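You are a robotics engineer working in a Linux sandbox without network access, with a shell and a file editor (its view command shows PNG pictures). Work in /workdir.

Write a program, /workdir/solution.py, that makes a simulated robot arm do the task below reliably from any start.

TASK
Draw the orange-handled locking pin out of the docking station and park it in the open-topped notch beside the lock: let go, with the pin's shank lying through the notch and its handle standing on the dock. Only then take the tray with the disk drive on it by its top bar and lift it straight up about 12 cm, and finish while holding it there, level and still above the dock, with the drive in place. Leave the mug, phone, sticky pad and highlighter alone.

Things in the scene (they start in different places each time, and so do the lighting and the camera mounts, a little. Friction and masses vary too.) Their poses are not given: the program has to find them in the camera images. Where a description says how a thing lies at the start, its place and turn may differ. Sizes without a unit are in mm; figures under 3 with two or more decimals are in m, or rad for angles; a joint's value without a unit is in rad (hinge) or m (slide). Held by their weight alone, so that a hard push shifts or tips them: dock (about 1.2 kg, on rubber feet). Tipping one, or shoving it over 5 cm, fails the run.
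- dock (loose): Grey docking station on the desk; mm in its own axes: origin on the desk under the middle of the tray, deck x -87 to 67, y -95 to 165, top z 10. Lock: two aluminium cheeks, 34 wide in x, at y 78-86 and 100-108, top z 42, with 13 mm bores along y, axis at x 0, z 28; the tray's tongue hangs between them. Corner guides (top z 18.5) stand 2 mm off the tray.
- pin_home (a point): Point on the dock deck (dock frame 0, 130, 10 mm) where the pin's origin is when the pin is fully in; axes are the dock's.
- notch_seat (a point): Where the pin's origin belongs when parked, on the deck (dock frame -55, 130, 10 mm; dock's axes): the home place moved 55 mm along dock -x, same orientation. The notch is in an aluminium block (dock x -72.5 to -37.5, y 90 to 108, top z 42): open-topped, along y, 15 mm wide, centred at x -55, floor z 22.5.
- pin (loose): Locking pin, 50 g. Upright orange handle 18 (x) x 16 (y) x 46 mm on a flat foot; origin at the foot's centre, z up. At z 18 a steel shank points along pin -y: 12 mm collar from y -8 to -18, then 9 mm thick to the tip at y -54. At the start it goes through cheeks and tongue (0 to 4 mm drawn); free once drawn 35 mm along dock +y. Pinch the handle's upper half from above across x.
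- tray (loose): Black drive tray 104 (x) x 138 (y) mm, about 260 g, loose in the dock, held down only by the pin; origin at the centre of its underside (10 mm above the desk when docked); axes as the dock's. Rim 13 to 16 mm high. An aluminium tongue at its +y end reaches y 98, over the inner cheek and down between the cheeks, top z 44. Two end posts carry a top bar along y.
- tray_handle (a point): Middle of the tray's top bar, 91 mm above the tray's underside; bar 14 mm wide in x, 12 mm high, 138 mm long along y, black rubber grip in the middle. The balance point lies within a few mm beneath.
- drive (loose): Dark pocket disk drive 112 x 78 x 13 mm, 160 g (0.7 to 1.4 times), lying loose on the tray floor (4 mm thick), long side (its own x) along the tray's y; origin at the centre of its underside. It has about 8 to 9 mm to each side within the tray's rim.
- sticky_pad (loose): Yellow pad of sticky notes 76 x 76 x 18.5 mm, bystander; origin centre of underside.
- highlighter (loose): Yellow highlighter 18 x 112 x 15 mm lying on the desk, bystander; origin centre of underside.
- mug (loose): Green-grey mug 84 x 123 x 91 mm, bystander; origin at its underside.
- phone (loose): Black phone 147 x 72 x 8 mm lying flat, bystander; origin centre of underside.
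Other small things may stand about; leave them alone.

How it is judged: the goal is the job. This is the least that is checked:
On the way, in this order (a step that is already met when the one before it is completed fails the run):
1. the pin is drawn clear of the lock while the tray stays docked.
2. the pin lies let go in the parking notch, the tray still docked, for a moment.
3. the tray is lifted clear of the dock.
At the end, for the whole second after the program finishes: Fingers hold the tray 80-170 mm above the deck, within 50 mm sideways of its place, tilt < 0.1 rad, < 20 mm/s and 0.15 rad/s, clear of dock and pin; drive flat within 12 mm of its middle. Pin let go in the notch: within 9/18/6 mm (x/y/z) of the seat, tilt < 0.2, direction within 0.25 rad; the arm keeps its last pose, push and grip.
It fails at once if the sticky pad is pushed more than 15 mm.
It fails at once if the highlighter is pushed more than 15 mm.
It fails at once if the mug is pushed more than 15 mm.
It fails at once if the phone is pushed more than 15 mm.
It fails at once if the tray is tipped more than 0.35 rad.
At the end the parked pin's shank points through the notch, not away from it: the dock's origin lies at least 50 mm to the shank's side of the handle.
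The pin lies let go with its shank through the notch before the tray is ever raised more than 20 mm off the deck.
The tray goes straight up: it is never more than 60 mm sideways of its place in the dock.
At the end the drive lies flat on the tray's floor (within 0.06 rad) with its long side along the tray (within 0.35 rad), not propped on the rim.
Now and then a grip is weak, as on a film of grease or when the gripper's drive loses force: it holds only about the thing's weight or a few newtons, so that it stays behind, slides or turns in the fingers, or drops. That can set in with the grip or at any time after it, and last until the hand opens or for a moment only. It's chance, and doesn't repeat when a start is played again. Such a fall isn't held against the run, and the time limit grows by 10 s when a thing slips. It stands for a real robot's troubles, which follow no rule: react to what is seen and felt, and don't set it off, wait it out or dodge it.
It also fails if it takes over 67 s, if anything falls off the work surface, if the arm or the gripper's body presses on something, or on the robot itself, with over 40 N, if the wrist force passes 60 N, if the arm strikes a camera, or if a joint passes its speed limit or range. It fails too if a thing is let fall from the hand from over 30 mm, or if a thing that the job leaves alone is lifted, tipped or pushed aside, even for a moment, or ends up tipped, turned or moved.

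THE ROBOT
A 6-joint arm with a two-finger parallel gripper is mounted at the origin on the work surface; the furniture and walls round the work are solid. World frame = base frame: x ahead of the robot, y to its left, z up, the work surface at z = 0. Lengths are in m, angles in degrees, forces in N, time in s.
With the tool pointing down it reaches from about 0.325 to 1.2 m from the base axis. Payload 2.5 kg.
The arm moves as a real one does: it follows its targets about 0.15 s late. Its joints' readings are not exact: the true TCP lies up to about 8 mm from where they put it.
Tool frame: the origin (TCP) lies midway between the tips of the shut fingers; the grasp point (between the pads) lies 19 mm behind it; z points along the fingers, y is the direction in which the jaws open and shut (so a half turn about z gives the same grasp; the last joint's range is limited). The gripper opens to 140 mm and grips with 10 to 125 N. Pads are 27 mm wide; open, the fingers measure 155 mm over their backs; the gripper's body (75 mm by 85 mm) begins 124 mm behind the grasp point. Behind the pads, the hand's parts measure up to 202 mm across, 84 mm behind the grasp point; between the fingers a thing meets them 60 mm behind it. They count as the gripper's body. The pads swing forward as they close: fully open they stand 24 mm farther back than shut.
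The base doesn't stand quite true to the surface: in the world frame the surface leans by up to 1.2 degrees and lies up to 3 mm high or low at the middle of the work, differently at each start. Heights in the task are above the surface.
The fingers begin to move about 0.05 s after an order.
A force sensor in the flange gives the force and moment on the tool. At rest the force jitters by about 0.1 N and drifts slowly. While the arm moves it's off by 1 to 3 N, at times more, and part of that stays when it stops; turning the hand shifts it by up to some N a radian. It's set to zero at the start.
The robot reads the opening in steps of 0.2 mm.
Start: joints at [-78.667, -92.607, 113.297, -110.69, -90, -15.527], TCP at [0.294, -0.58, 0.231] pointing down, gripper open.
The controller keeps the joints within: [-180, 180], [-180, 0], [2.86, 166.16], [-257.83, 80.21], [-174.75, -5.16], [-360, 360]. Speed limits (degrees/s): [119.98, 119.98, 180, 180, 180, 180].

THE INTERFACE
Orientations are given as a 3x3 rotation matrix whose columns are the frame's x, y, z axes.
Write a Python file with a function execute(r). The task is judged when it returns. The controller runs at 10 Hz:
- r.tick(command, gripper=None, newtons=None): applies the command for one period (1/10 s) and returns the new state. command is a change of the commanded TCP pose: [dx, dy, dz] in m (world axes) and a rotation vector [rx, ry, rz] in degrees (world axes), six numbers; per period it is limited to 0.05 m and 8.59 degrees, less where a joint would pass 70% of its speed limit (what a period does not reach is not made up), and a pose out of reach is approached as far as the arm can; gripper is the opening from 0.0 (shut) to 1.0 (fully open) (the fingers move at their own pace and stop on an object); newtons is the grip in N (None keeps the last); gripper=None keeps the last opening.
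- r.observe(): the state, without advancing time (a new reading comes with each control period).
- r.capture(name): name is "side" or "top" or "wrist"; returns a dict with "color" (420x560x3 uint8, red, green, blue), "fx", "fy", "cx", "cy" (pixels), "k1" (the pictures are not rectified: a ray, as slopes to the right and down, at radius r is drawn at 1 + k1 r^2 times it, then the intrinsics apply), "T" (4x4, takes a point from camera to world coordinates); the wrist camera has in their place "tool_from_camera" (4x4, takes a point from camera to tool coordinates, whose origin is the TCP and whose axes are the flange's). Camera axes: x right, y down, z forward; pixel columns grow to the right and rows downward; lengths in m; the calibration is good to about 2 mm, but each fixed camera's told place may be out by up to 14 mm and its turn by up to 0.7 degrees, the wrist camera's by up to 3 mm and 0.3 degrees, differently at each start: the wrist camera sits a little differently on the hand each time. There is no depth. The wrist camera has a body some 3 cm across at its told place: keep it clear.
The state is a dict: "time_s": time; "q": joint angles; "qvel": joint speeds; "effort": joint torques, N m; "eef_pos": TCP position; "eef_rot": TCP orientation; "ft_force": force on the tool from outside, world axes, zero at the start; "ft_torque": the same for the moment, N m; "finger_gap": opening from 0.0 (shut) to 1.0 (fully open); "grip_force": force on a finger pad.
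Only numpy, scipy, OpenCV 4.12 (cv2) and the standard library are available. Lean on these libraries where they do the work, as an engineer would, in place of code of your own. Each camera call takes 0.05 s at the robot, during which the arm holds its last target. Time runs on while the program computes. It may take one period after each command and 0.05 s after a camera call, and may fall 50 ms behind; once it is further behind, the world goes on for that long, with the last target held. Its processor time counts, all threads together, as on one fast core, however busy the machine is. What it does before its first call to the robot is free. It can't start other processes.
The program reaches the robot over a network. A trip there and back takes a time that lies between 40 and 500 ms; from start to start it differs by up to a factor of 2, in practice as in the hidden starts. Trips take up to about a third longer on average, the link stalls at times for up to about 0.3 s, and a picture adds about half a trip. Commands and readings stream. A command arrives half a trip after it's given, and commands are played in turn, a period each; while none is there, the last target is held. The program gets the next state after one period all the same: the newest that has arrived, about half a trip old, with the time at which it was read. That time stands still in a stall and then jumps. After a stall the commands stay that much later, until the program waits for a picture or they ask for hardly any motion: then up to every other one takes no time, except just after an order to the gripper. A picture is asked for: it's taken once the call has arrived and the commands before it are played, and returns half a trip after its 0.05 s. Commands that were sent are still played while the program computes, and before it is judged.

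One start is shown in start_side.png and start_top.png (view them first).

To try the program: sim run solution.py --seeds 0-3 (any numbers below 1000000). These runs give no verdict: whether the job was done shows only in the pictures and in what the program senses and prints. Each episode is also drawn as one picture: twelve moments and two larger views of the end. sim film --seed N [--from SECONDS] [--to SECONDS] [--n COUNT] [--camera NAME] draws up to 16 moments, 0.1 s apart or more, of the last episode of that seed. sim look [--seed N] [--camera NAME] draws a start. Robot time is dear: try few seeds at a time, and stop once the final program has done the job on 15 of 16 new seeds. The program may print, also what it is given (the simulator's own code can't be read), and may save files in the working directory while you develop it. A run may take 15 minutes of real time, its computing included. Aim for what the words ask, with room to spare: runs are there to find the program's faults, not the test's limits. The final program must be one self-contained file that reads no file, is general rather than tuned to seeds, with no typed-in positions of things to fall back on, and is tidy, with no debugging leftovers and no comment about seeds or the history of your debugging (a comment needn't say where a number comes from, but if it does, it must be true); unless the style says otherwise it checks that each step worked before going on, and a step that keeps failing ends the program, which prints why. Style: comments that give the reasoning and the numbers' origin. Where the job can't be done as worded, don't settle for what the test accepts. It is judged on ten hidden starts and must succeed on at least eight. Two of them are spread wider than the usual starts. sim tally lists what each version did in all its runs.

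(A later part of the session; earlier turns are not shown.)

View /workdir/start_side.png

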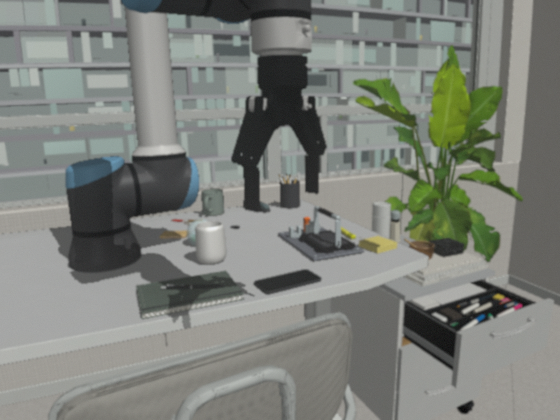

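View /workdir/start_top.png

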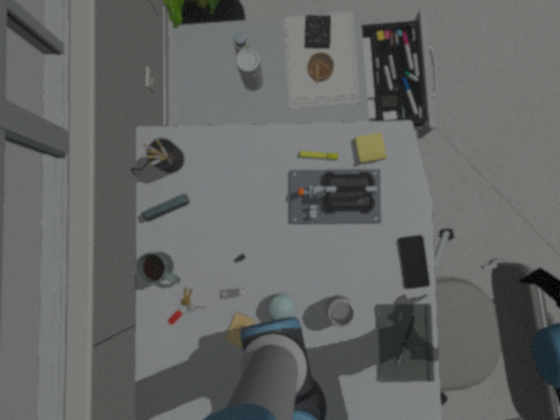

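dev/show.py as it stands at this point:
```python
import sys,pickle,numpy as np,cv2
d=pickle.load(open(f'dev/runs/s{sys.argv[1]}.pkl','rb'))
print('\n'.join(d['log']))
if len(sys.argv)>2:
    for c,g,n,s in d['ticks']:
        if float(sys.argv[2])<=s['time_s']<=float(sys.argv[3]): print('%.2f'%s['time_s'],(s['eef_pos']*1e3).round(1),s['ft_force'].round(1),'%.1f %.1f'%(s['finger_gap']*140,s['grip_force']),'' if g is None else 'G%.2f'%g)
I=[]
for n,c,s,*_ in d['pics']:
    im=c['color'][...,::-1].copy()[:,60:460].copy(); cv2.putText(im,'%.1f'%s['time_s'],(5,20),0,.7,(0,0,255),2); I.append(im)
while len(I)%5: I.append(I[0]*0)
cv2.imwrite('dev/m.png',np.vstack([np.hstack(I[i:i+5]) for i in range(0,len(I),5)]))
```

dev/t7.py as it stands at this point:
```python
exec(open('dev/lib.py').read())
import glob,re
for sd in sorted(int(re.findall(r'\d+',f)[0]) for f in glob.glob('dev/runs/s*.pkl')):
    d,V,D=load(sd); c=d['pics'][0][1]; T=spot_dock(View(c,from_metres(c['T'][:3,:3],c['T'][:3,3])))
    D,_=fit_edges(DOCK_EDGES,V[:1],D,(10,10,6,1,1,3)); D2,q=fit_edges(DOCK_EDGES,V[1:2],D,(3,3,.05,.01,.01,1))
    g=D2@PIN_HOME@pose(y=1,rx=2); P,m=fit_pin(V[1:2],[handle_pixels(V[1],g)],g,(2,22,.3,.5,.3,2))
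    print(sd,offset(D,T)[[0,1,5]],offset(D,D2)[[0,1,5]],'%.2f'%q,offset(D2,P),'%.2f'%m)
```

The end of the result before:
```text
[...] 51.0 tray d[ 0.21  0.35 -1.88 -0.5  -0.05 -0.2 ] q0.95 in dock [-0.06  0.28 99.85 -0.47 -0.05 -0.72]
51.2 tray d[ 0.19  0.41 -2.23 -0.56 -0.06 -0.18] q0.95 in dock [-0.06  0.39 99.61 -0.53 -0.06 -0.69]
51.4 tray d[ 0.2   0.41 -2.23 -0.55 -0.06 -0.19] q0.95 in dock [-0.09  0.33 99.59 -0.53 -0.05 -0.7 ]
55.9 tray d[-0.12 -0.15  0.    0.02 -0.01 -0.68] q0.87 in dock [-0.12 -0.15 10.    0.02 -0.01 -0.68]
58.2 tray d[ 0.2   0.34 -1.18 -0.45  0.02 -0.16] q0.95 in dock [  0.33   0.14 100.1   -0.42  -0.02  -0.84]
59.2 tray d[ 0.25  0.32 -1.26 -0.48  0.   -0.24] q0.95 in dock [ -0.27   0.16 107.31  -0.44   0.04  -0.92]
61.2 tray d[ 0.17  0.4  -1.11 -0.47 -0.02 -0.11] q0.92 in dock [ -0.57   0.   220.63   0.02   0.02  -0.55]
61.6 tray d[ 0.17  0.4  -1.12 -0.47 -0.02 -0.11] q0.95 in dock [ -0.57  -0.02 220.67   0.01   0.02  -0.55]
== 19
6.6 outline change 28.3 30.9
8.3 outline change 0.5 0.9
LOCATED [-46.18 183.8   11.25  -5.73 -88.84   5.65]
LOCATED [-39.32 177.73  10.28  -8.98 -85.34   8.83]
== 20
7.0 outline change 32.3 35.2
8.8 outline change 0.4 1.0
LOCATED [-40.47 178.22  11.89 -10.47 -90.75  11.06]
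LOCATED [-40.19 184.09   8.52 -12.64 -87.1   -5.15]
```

```bash
cd /workdir; python3 dev/show.py 18 42.2 43.9 | grep -E '^[0-9.]+ \['; python3 dev/show.py 18 50 51.6 | grep -E '^[0-9.]+ \['; python3 dev/show.py 14 39.8 41.6 | grep -E '^[0-9.]+ \[';  python3 dev/show.py 19 16 21.5 | grep -E '^[0-9.]+ \[' | awk 'NR%2';  python3 dev/show.py 19 | grep -E 'pin|LOC'; python3 - <<'E'
exec(open('dev/lib.py').read())
ims=[]
for sd,t in ((15,19.0),(15,32.5),(16,18.9)):
    d,V,D=load(sd); v=min(V,key=lambda v:abs(v.s['time_s']-t)); T,q=fit_edges(TRAY_EDGES,[v],v.tool@inv(TRAY_GRIP),(3,3,5,2,2,2))
    ims.append(draw(v,[(TRAY_EDGES,T,(0,0,255))],3,.5)[300:1260,450:1080])
b=[]
for sd in (19,20):
    d,V,D=load(sd); W=[v for v in V[1:] if v.s['finger_gap']>.95]
    b+=[W[0].shot['color'][:,:472,::-1],W[1].shot['color'][:,:473,::-1]]
cv2.imwrite('dev/m.png',np.vstack([np.hstack(ims),np.hstack(b)]))
E
sim film --seed 20 --from 15 --to 31 --n 16 --camera side
```

View /workdir/dev/m.png

```text
42.26 [ 613.2 -103.1   84.2] [1.2 0.8 0.3] 50.1 0.0 G0.00
42.36 [ 613.2 -103.1   84.2] [ 1.6  0.7 -0.1] 29.8 0.0 
42.46 [ 613.5 -103.2   84.5] [0.4 1.7 4.4] 11.2 79.4 
42.56 [ 613.5 -103.3   84.5] [0.2 1.2 4.4] 11.2 79.4 
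42.65 [ 613.4 -103.3   84.5] [ 2.   0.8 -1.8] 12.0 57.7 
42.90 [ 613.3 -103.1   84.3] [1.8 0.6 0.4] 13.7 7.9 
43.00 [ 613.2 -103.2   84.5] [ 1.8  0.4 -0.9] 13.7 7.8 
43.23 [ 613.2 -103.1   85. ] [ 2.1  0.3 -0.8] 13.7 7.7 
43.48 [ 613.2 -103.1   85.1] [ 2.2  0.4 -0.8] 13.7 7.7 
43.72 [ 613.3 -103.2   85.1] [ 2.2  0.4 -0.7] 13.7 7.7 G0.36
43.82 [ 613.2 -103.1   85. ] [ 1.2  0.8 -0.2] 33.9 0.0 
50.00 [ 613.4 -103.3   84.3] [1.2 0.8 0.5] 47.6 0.0 
50.10 [ 613.4 -103.2   84.2] [1.  0.4 0.4] 23.4 0.0 
50.20 [ 613.6 -103.3   84.5] [0.2 0.9 4.6] 11.2 79.4 
50.30 [ 613.6 -103.4   84.5] [0.4 1.  4.7] 11.2 79.4 
50.40 [ 613.5 -103.3   84.4] [ 1.5  0.6 -0.8] 13.2 23.5 
50.72 [ 613.5 -103.3   84.3] [1.7 0.6 0.7] 13.7 7.0 
50.82 [ 613.4 -103.2   84.5] [ 2.3  0.4 -0.2] 13.7 6.9 
51.06 [ 613.4 -103.2   85. ] [ 2.2  0.1 -0.3] 13.7 6.8 
51.30 [ 613.4 -103.2   85.1] [ 2.3  0.  -0.3] 13.7 6.8 
51.54 [ 613.4 -103.2   85. ] [ 2.1  0.3 -0.4] 13.7 6.8 G0.36
39.83 [513.4  -8.8  81.4] [ 0.2 -0.1 -0. ] 29.8 0.0 
39.92 [513.7  -9.   81.7] [-2.   1.2  5.4] 11.0 79.1 
40.02 [513.6  -8.9  81.6] [-1.4  0.7  5.5] 11.0 79.1 
40.12 [513.6  -8.9  81.6] [ 0.7 -0.4 -2.8] 12.0 57.9 
40.36 [513.5  -8.9  81.5] [ 1.  -0.   0.3] 13.2 20.1 
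40.46 [513.3  -8.8  81.7] [ 1.3  0.3 -2.2] 13.2 19.8 
40.56 [513.3  -8.7  83.1] [ 0.8  0.6 -2.5] 13.2 19.1 
40.66 [513.2  -8.7  84.6] [ 0.1 -0.2 -1.7] 13.2 18.3 
40.76 [513.3  -8.7  85.1] [ 0.7  0.2 -2. ] 13.2 18.1 
40.86 [513.3  -8.7  85.3] [ 0.9  0.1 -2. ] 13.2 18.0 
41.09 [513.3  -8.7  85.3] [ 0.9  0.3 -1.9] 13.2 19.1 
41.33 [513.3  -8.7  85.3] [ 1.1  0.4 -2.1] 13.2 19.5 
41.56 [513.3  -8.7  85.4] [ 0.8  0.3 -2. ] 13.2 19.5 G0.36
16.09 [559.7 141.   90.2] [ 1.3  1.3 -0.6] 44.1 0.0 
16.29 [547.2 143.5  80. ] [-0.5  0.8 -0.3] 44.1 0.0 
16.48 [536.3 145.6  71.1] [-0.   0.1 -0.7] 44.1 0.0 
16.69 [526.3 147.4  63.1] [-0.1  0.5 -0.5] 44.1 0.0 
16.89 [519.3 148.8  57.5] [-0.5 -0.  -0.8] 44.1 0.0 
17.09 [515.7 149.4  54.7] [-0.5  0.5 -0.6] 44.1 0.0 
17.29 [516.6 149.1  51.7] [-0.7  0.4 -0.3] 44.1 0.0 
17.49 [521.5 147.2  42.9] [-0.4  0.6 -0.4] 44.1 0.0 
17.69 [528.3 144.6  30.8] [-0.2  0.5 -1.1] 44.1 0.0 
17.89 [534.  142.5  20.3] [-0.5  0.6 -0.7] 44.1 0.0 
18.09 [536.7 141.6  16.8] [-22.9   7.2  35.4] 44.1 21.5 
18.29 [537.2 141.5  16.8] [-24.1   6.9  38.1] 44.1 22.8 
18.49 [537.2 141.6  16.8] [-24.3   7.   38. ] 44.1 23.0 
18.69 [537.2 141.6  16.7] [-24.3   6.9  38.4] 44.1 23.0 
18.89 [537.3 141.6  16.8] [-24.6   6.9  38.4] 44.1 23.0 
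19.09 [537.2 141.6  16.8] [-24.5   6.8  38.3] 44.1 23.0 
19.29 [537.3 141.5  16.8] [-24.6   7.1  38.4] 44.1 23.0 
19.48 [537.2 141.5  16.7] [-24.6   7.   38.5] 44.1 23.0 G0.00
19.69 [538.4 142.   17.2] [-0.8  8.4 16.9] 16.8 25.0 
19.89 [538.3 142.1  17.1] [-0.8  8.7 17.6] 16.8 25.1 
20.09 [538.7 142.   17.4] [-1.1 11.   9.5] 16.8 26.8 
20.29 [541.4 141.1  20.8] [ 1.7 10.5  9.5] 15.9 23.4 
20.49 [543.5 139.6  26.4] [4.5 4.2 1.5] 14.7 23.4 
20.69 [543.8 139.6  24.9] [-0.7  1.7  3.6] 15.5 13.5 G0.31
20.89 [541.9 140.4  22.4] [-0.7  0.6 -0. ] 44.1 0.0 
21.09 [541.7 140.5  24.1] [ 0.3 -0.1 -0.7] 44.1 0.0 
21.29 [538.1 141.8  38.7] [-0.3 -0.3 -1.1] 44.1 0.0 
21.49 [533.9 143.5  56.4] [-0.9  0.3 -0.6] 44.1 0.0 G0.31
4.6 pin [  0.   135.11  10.13   2.23  -0.02   0.78] miss 0.26
4.6 pin [  0.02 135.11  10.12   2.23  -0.02   0.77] miss 0.26
12.0 pin [-67.09 176.38  11.72  -1.48  -0.02   0.29] miss 8.90
12.0 pin [-67.26 176.73  11.71  -0.77  -0.02   1.  ] miss 8.96
14.5 pin [-68.91 174.72  18.65  -7.     0.42   0.27] miss 7.16
14.5 pin [-46.18 183.8   11.25  -5.73 -88.84   5.65] miss 0.38
14.5 pin [-92.19 184.13  10.89 -69.09  69.49 -69.3 ] miss 0.48
14.5 pin [-46.19 183.97  10.89 -69.25 -69.22  69.  ] miss 0.48
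14.5 pin [-46.19 184.06  10.91 -69.17 -69.39  69.15] miss 0.48
LOCATED [-46.18 183.8   11.25  -5.73 -88.84   5.65]
25.3 pin [-61.05 170.72  11.58  -3.55  -0.03   0.04] miss 9.01
25.3 pin [-61.09 170.81  11.59  -3.56  -0.04   1.  ] miss 9.00
27.8 pin [-39.32 177.7   10.31  -8.77 -85.33   8.54] miss 0.43
27.8 pin [-39.32 177.73  10.28  -8.98 -85.34   8.83] miss 0.43
27.8 pin [-39.28 177.81  11.38 -69.73 -68.61  68.86] miss 0.53
27.8 pin [-39.28 177.81  11.38 -69.75 -68.59  68.89] miss 0.53
27.8 pin [-39.28 177.82  11.35 -69.76 -68.51  69.03] miss 0.53
LOCATED [-39.32 177.73  10.28  -8.98 -85.34   8.83]
picture: /workdir/pics/part_1_20.png
```

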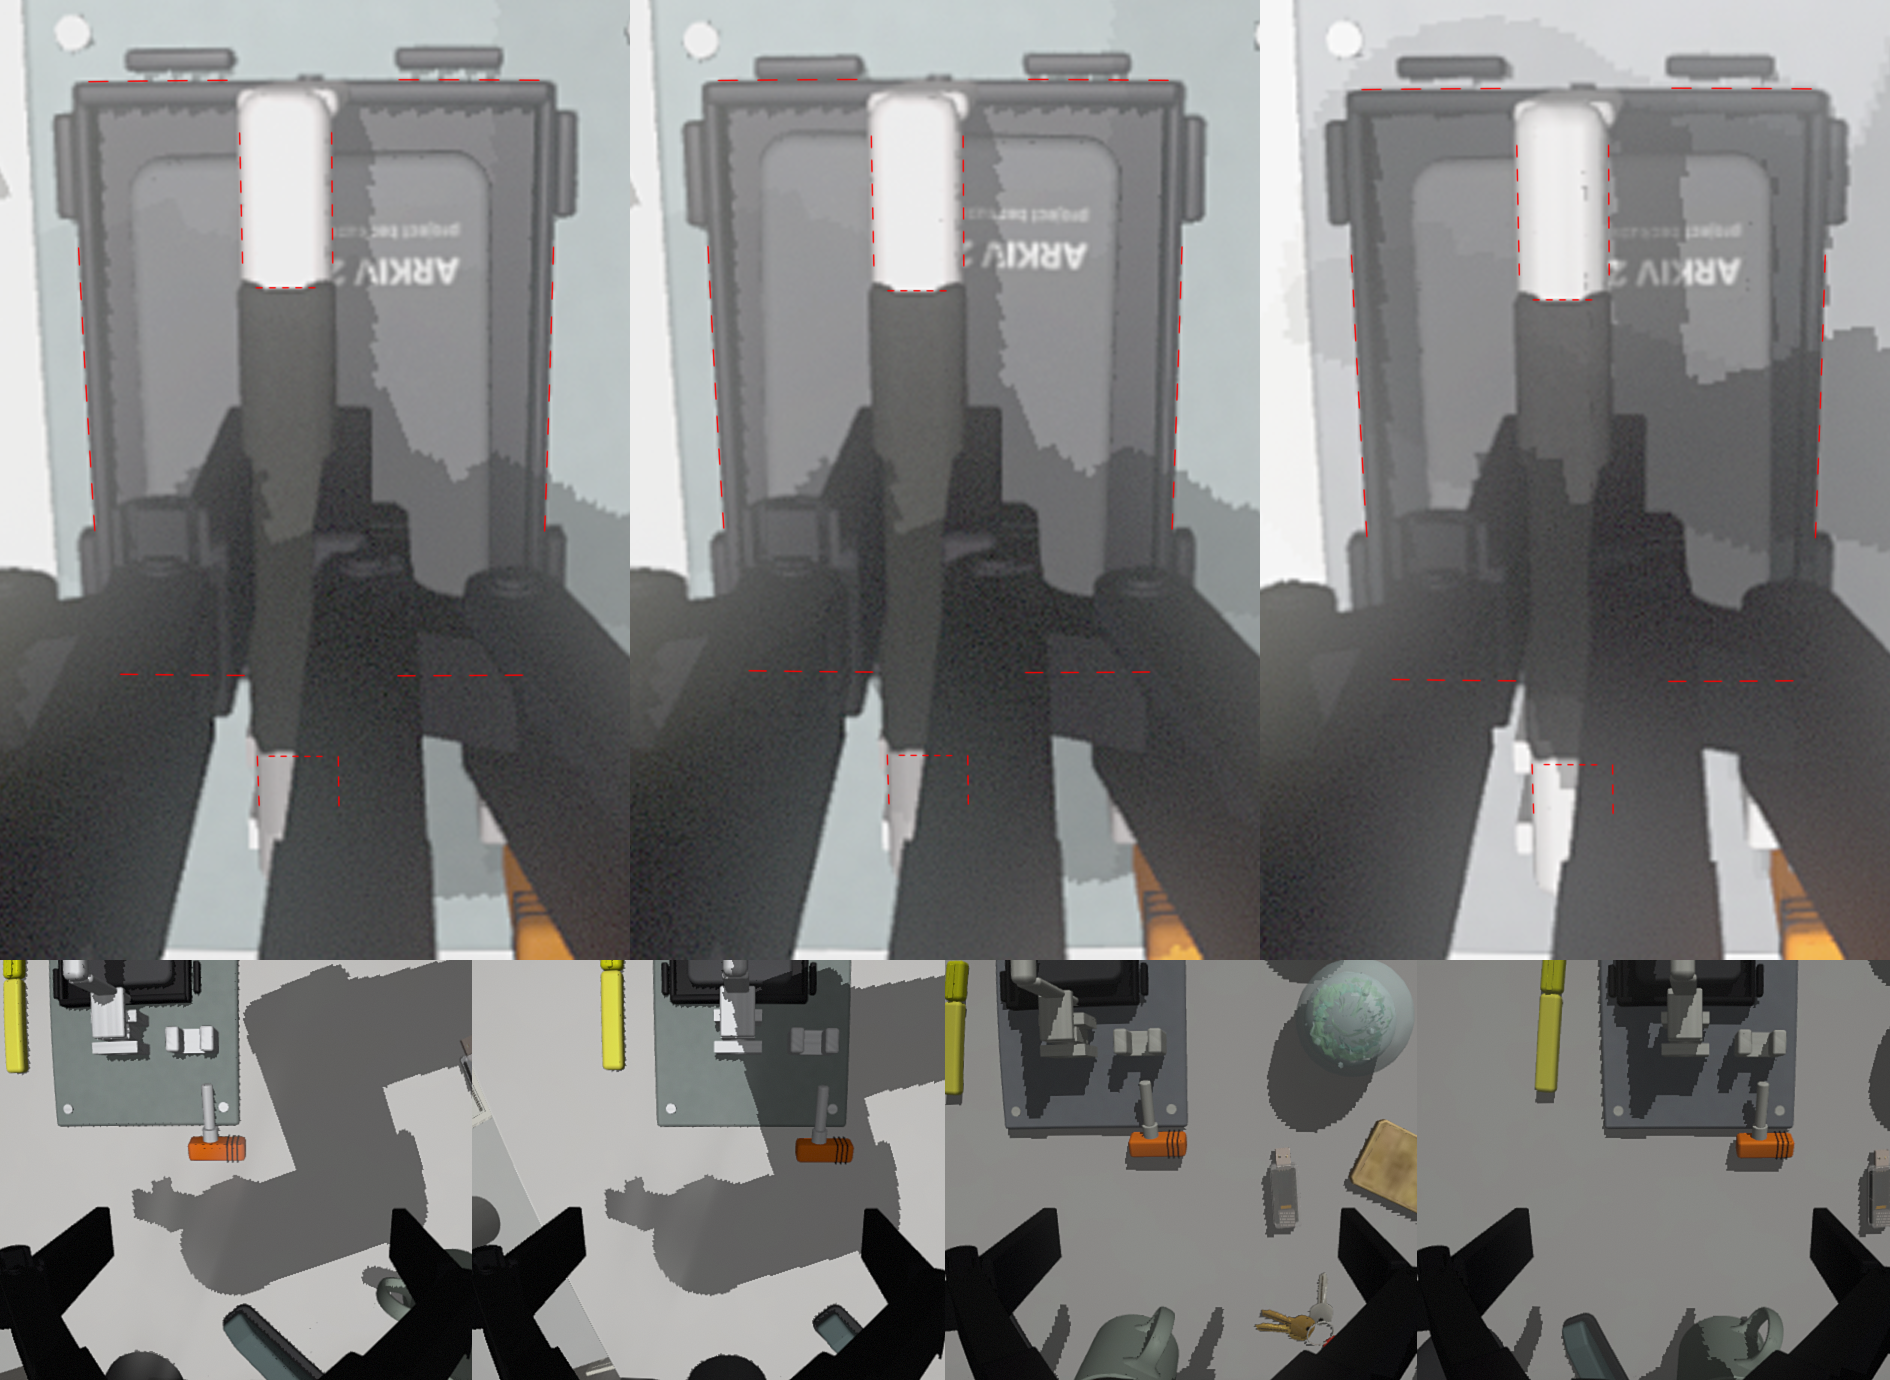

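View /workdir/pics/part_1_20.png

```bash
cd /workdir; python3 - <<'E'
exec(open('dev/lib.py').read())
for sd in (19,20):
    d,V,D=load(sd)
    for c,g,n,s in d['ticks'][-3:]: print(sd,s['time_s'],s['q'],offset(D,from_metres(s['eef_rot'],s['eef_pos']))[:3],s['ft_force'])
# per-edge residuals of the held tray
from collections import defaultdict
A=defaultdict(list)
for sd in (0,1,2,3,4,5,6,7,8,12,13,14,16,17,18):
    d,V,D=load(sd)
    for nm,v,T in (('held',V[-1],V[-1].tool@inv(TRAY_GRIP)),('docked',[v for v in V if .7<v.s['finger_gap']<.73][0],D@TRAY_HOME)):
        T,q=fit_edges(TRAY_EDGES,[v],T,(2,2,.1,.2,.2,1))
        P,uv,n,_=match_edges(v,TRAY_EDGES,T,3); e=((uv-v.project(apply(T,P)))*n).sum(1)/v.scale(apply(T,P))[:,0]
        for p,x in zip(P,e): A[(nm,round(p[2]),int(np.sign(p[0])) if round(p[2]) in(12,92) else 0,int(np.sign(p[1])) if round(p[2])!=12 else 0)].append(x)
for k in sorted(A): print(k,len(A[k]),np.percentile(A[k],[10,50,90]))
E
```

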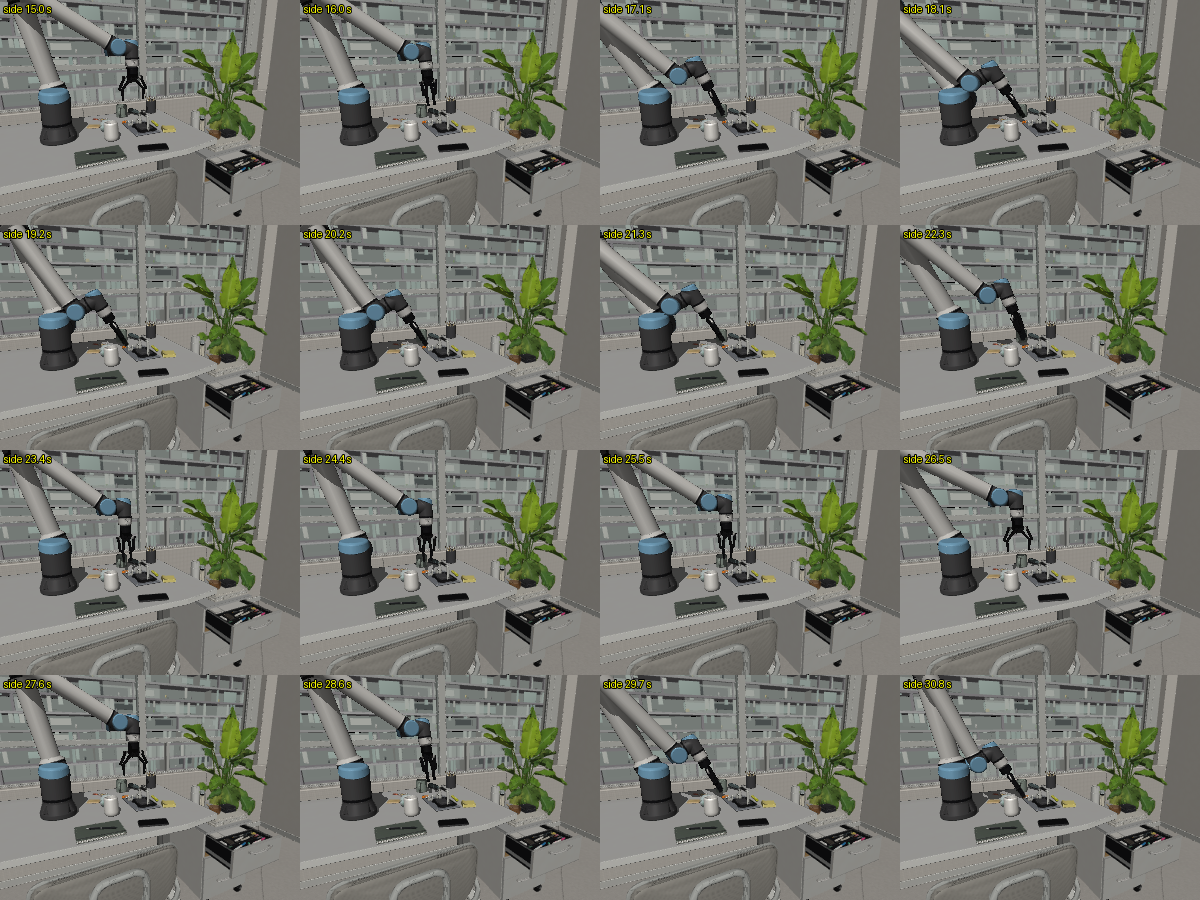

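```text
19 31.0167 [   5.07  -87.99  151.37 -181.36 -103.63   24.11] [-80.24 178.47  27.15] [-0.9  -0.07 -0.6 ]
19 31.1167 [   4.83  -86.77  151.34 -182.6  -103.52   23.89] [-76.93 178.42  21.35] [-0.93  0.42 -0.96]
19 31.2167 [   4.65  -85.78  151.31 -183.61 -103.43   23.73] [-74.23 178.42  16.73] [-24.37   7.68  34.45]
20 30.475 [   0.48 -106.66  165.64 -179.7   -96.66    9.41] [-84.12 193.84  32.59] [-2.66 -1.77 -1.65]
20 30.575 [   0.26 -104.07  165.78 -182.45  -96.55    9.23] [-80.62 193.14  26.36] [-3.53 -1.16 -1.81]
20 30.6667 [   0.08 -101.78  165.82 -184.83  -96.46    9.07] [-76.83 192.48  21.4 ] [-2.04 -2.22 -0.75]
('docked', 12, -1, 0) 135 [-0.28 -0.07  0.15]
('docked', 12, 1, 0) 135 [-0.33 -0.13  0.18]
('docked', 13, 0, -1) 120 [-0.05  0.06  0.22]
('docked', 13, 0, 1) 120 [-0.01  0.21  0.55]
('docked', 92, -1, -1) 90 [-0.05  0.12  0.53]
('docked', 92, -1, 1) 45 [-0.08  0.13  0.31]
('docked', 92, 1, -1) 90 [0.04 0.48 0.9 ]
('docked', 92, 1, 1) 45 [-0.81 -0.36  0.97]
('docked', 97, 0, -1) 75 [-0.61 -0.12  0.46]
('docked', 97, 0, 1) 75 [-1.45 -0.85 -0.34]
('held', 12, -1, 0) 63 [-0.71 -0.29 -0.1 ]
('held', 12, 1, 0) 63 [-0.28 -0.12 -0.05]
('held', 13, 0, -1) 118 [-0.12 -0.    0.09]
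('held', 92, -1, -1) 90 [-0.13  0.13  0.82]
('held', 92, 1, -1) 90 [-0.06  0.1   0.55]
('held', 97, 0, -1) 72 [-0.84 -0.04  0.74]
('held', 97, 0, 1) 26 [-1.53 -0.79 -0.27]
```

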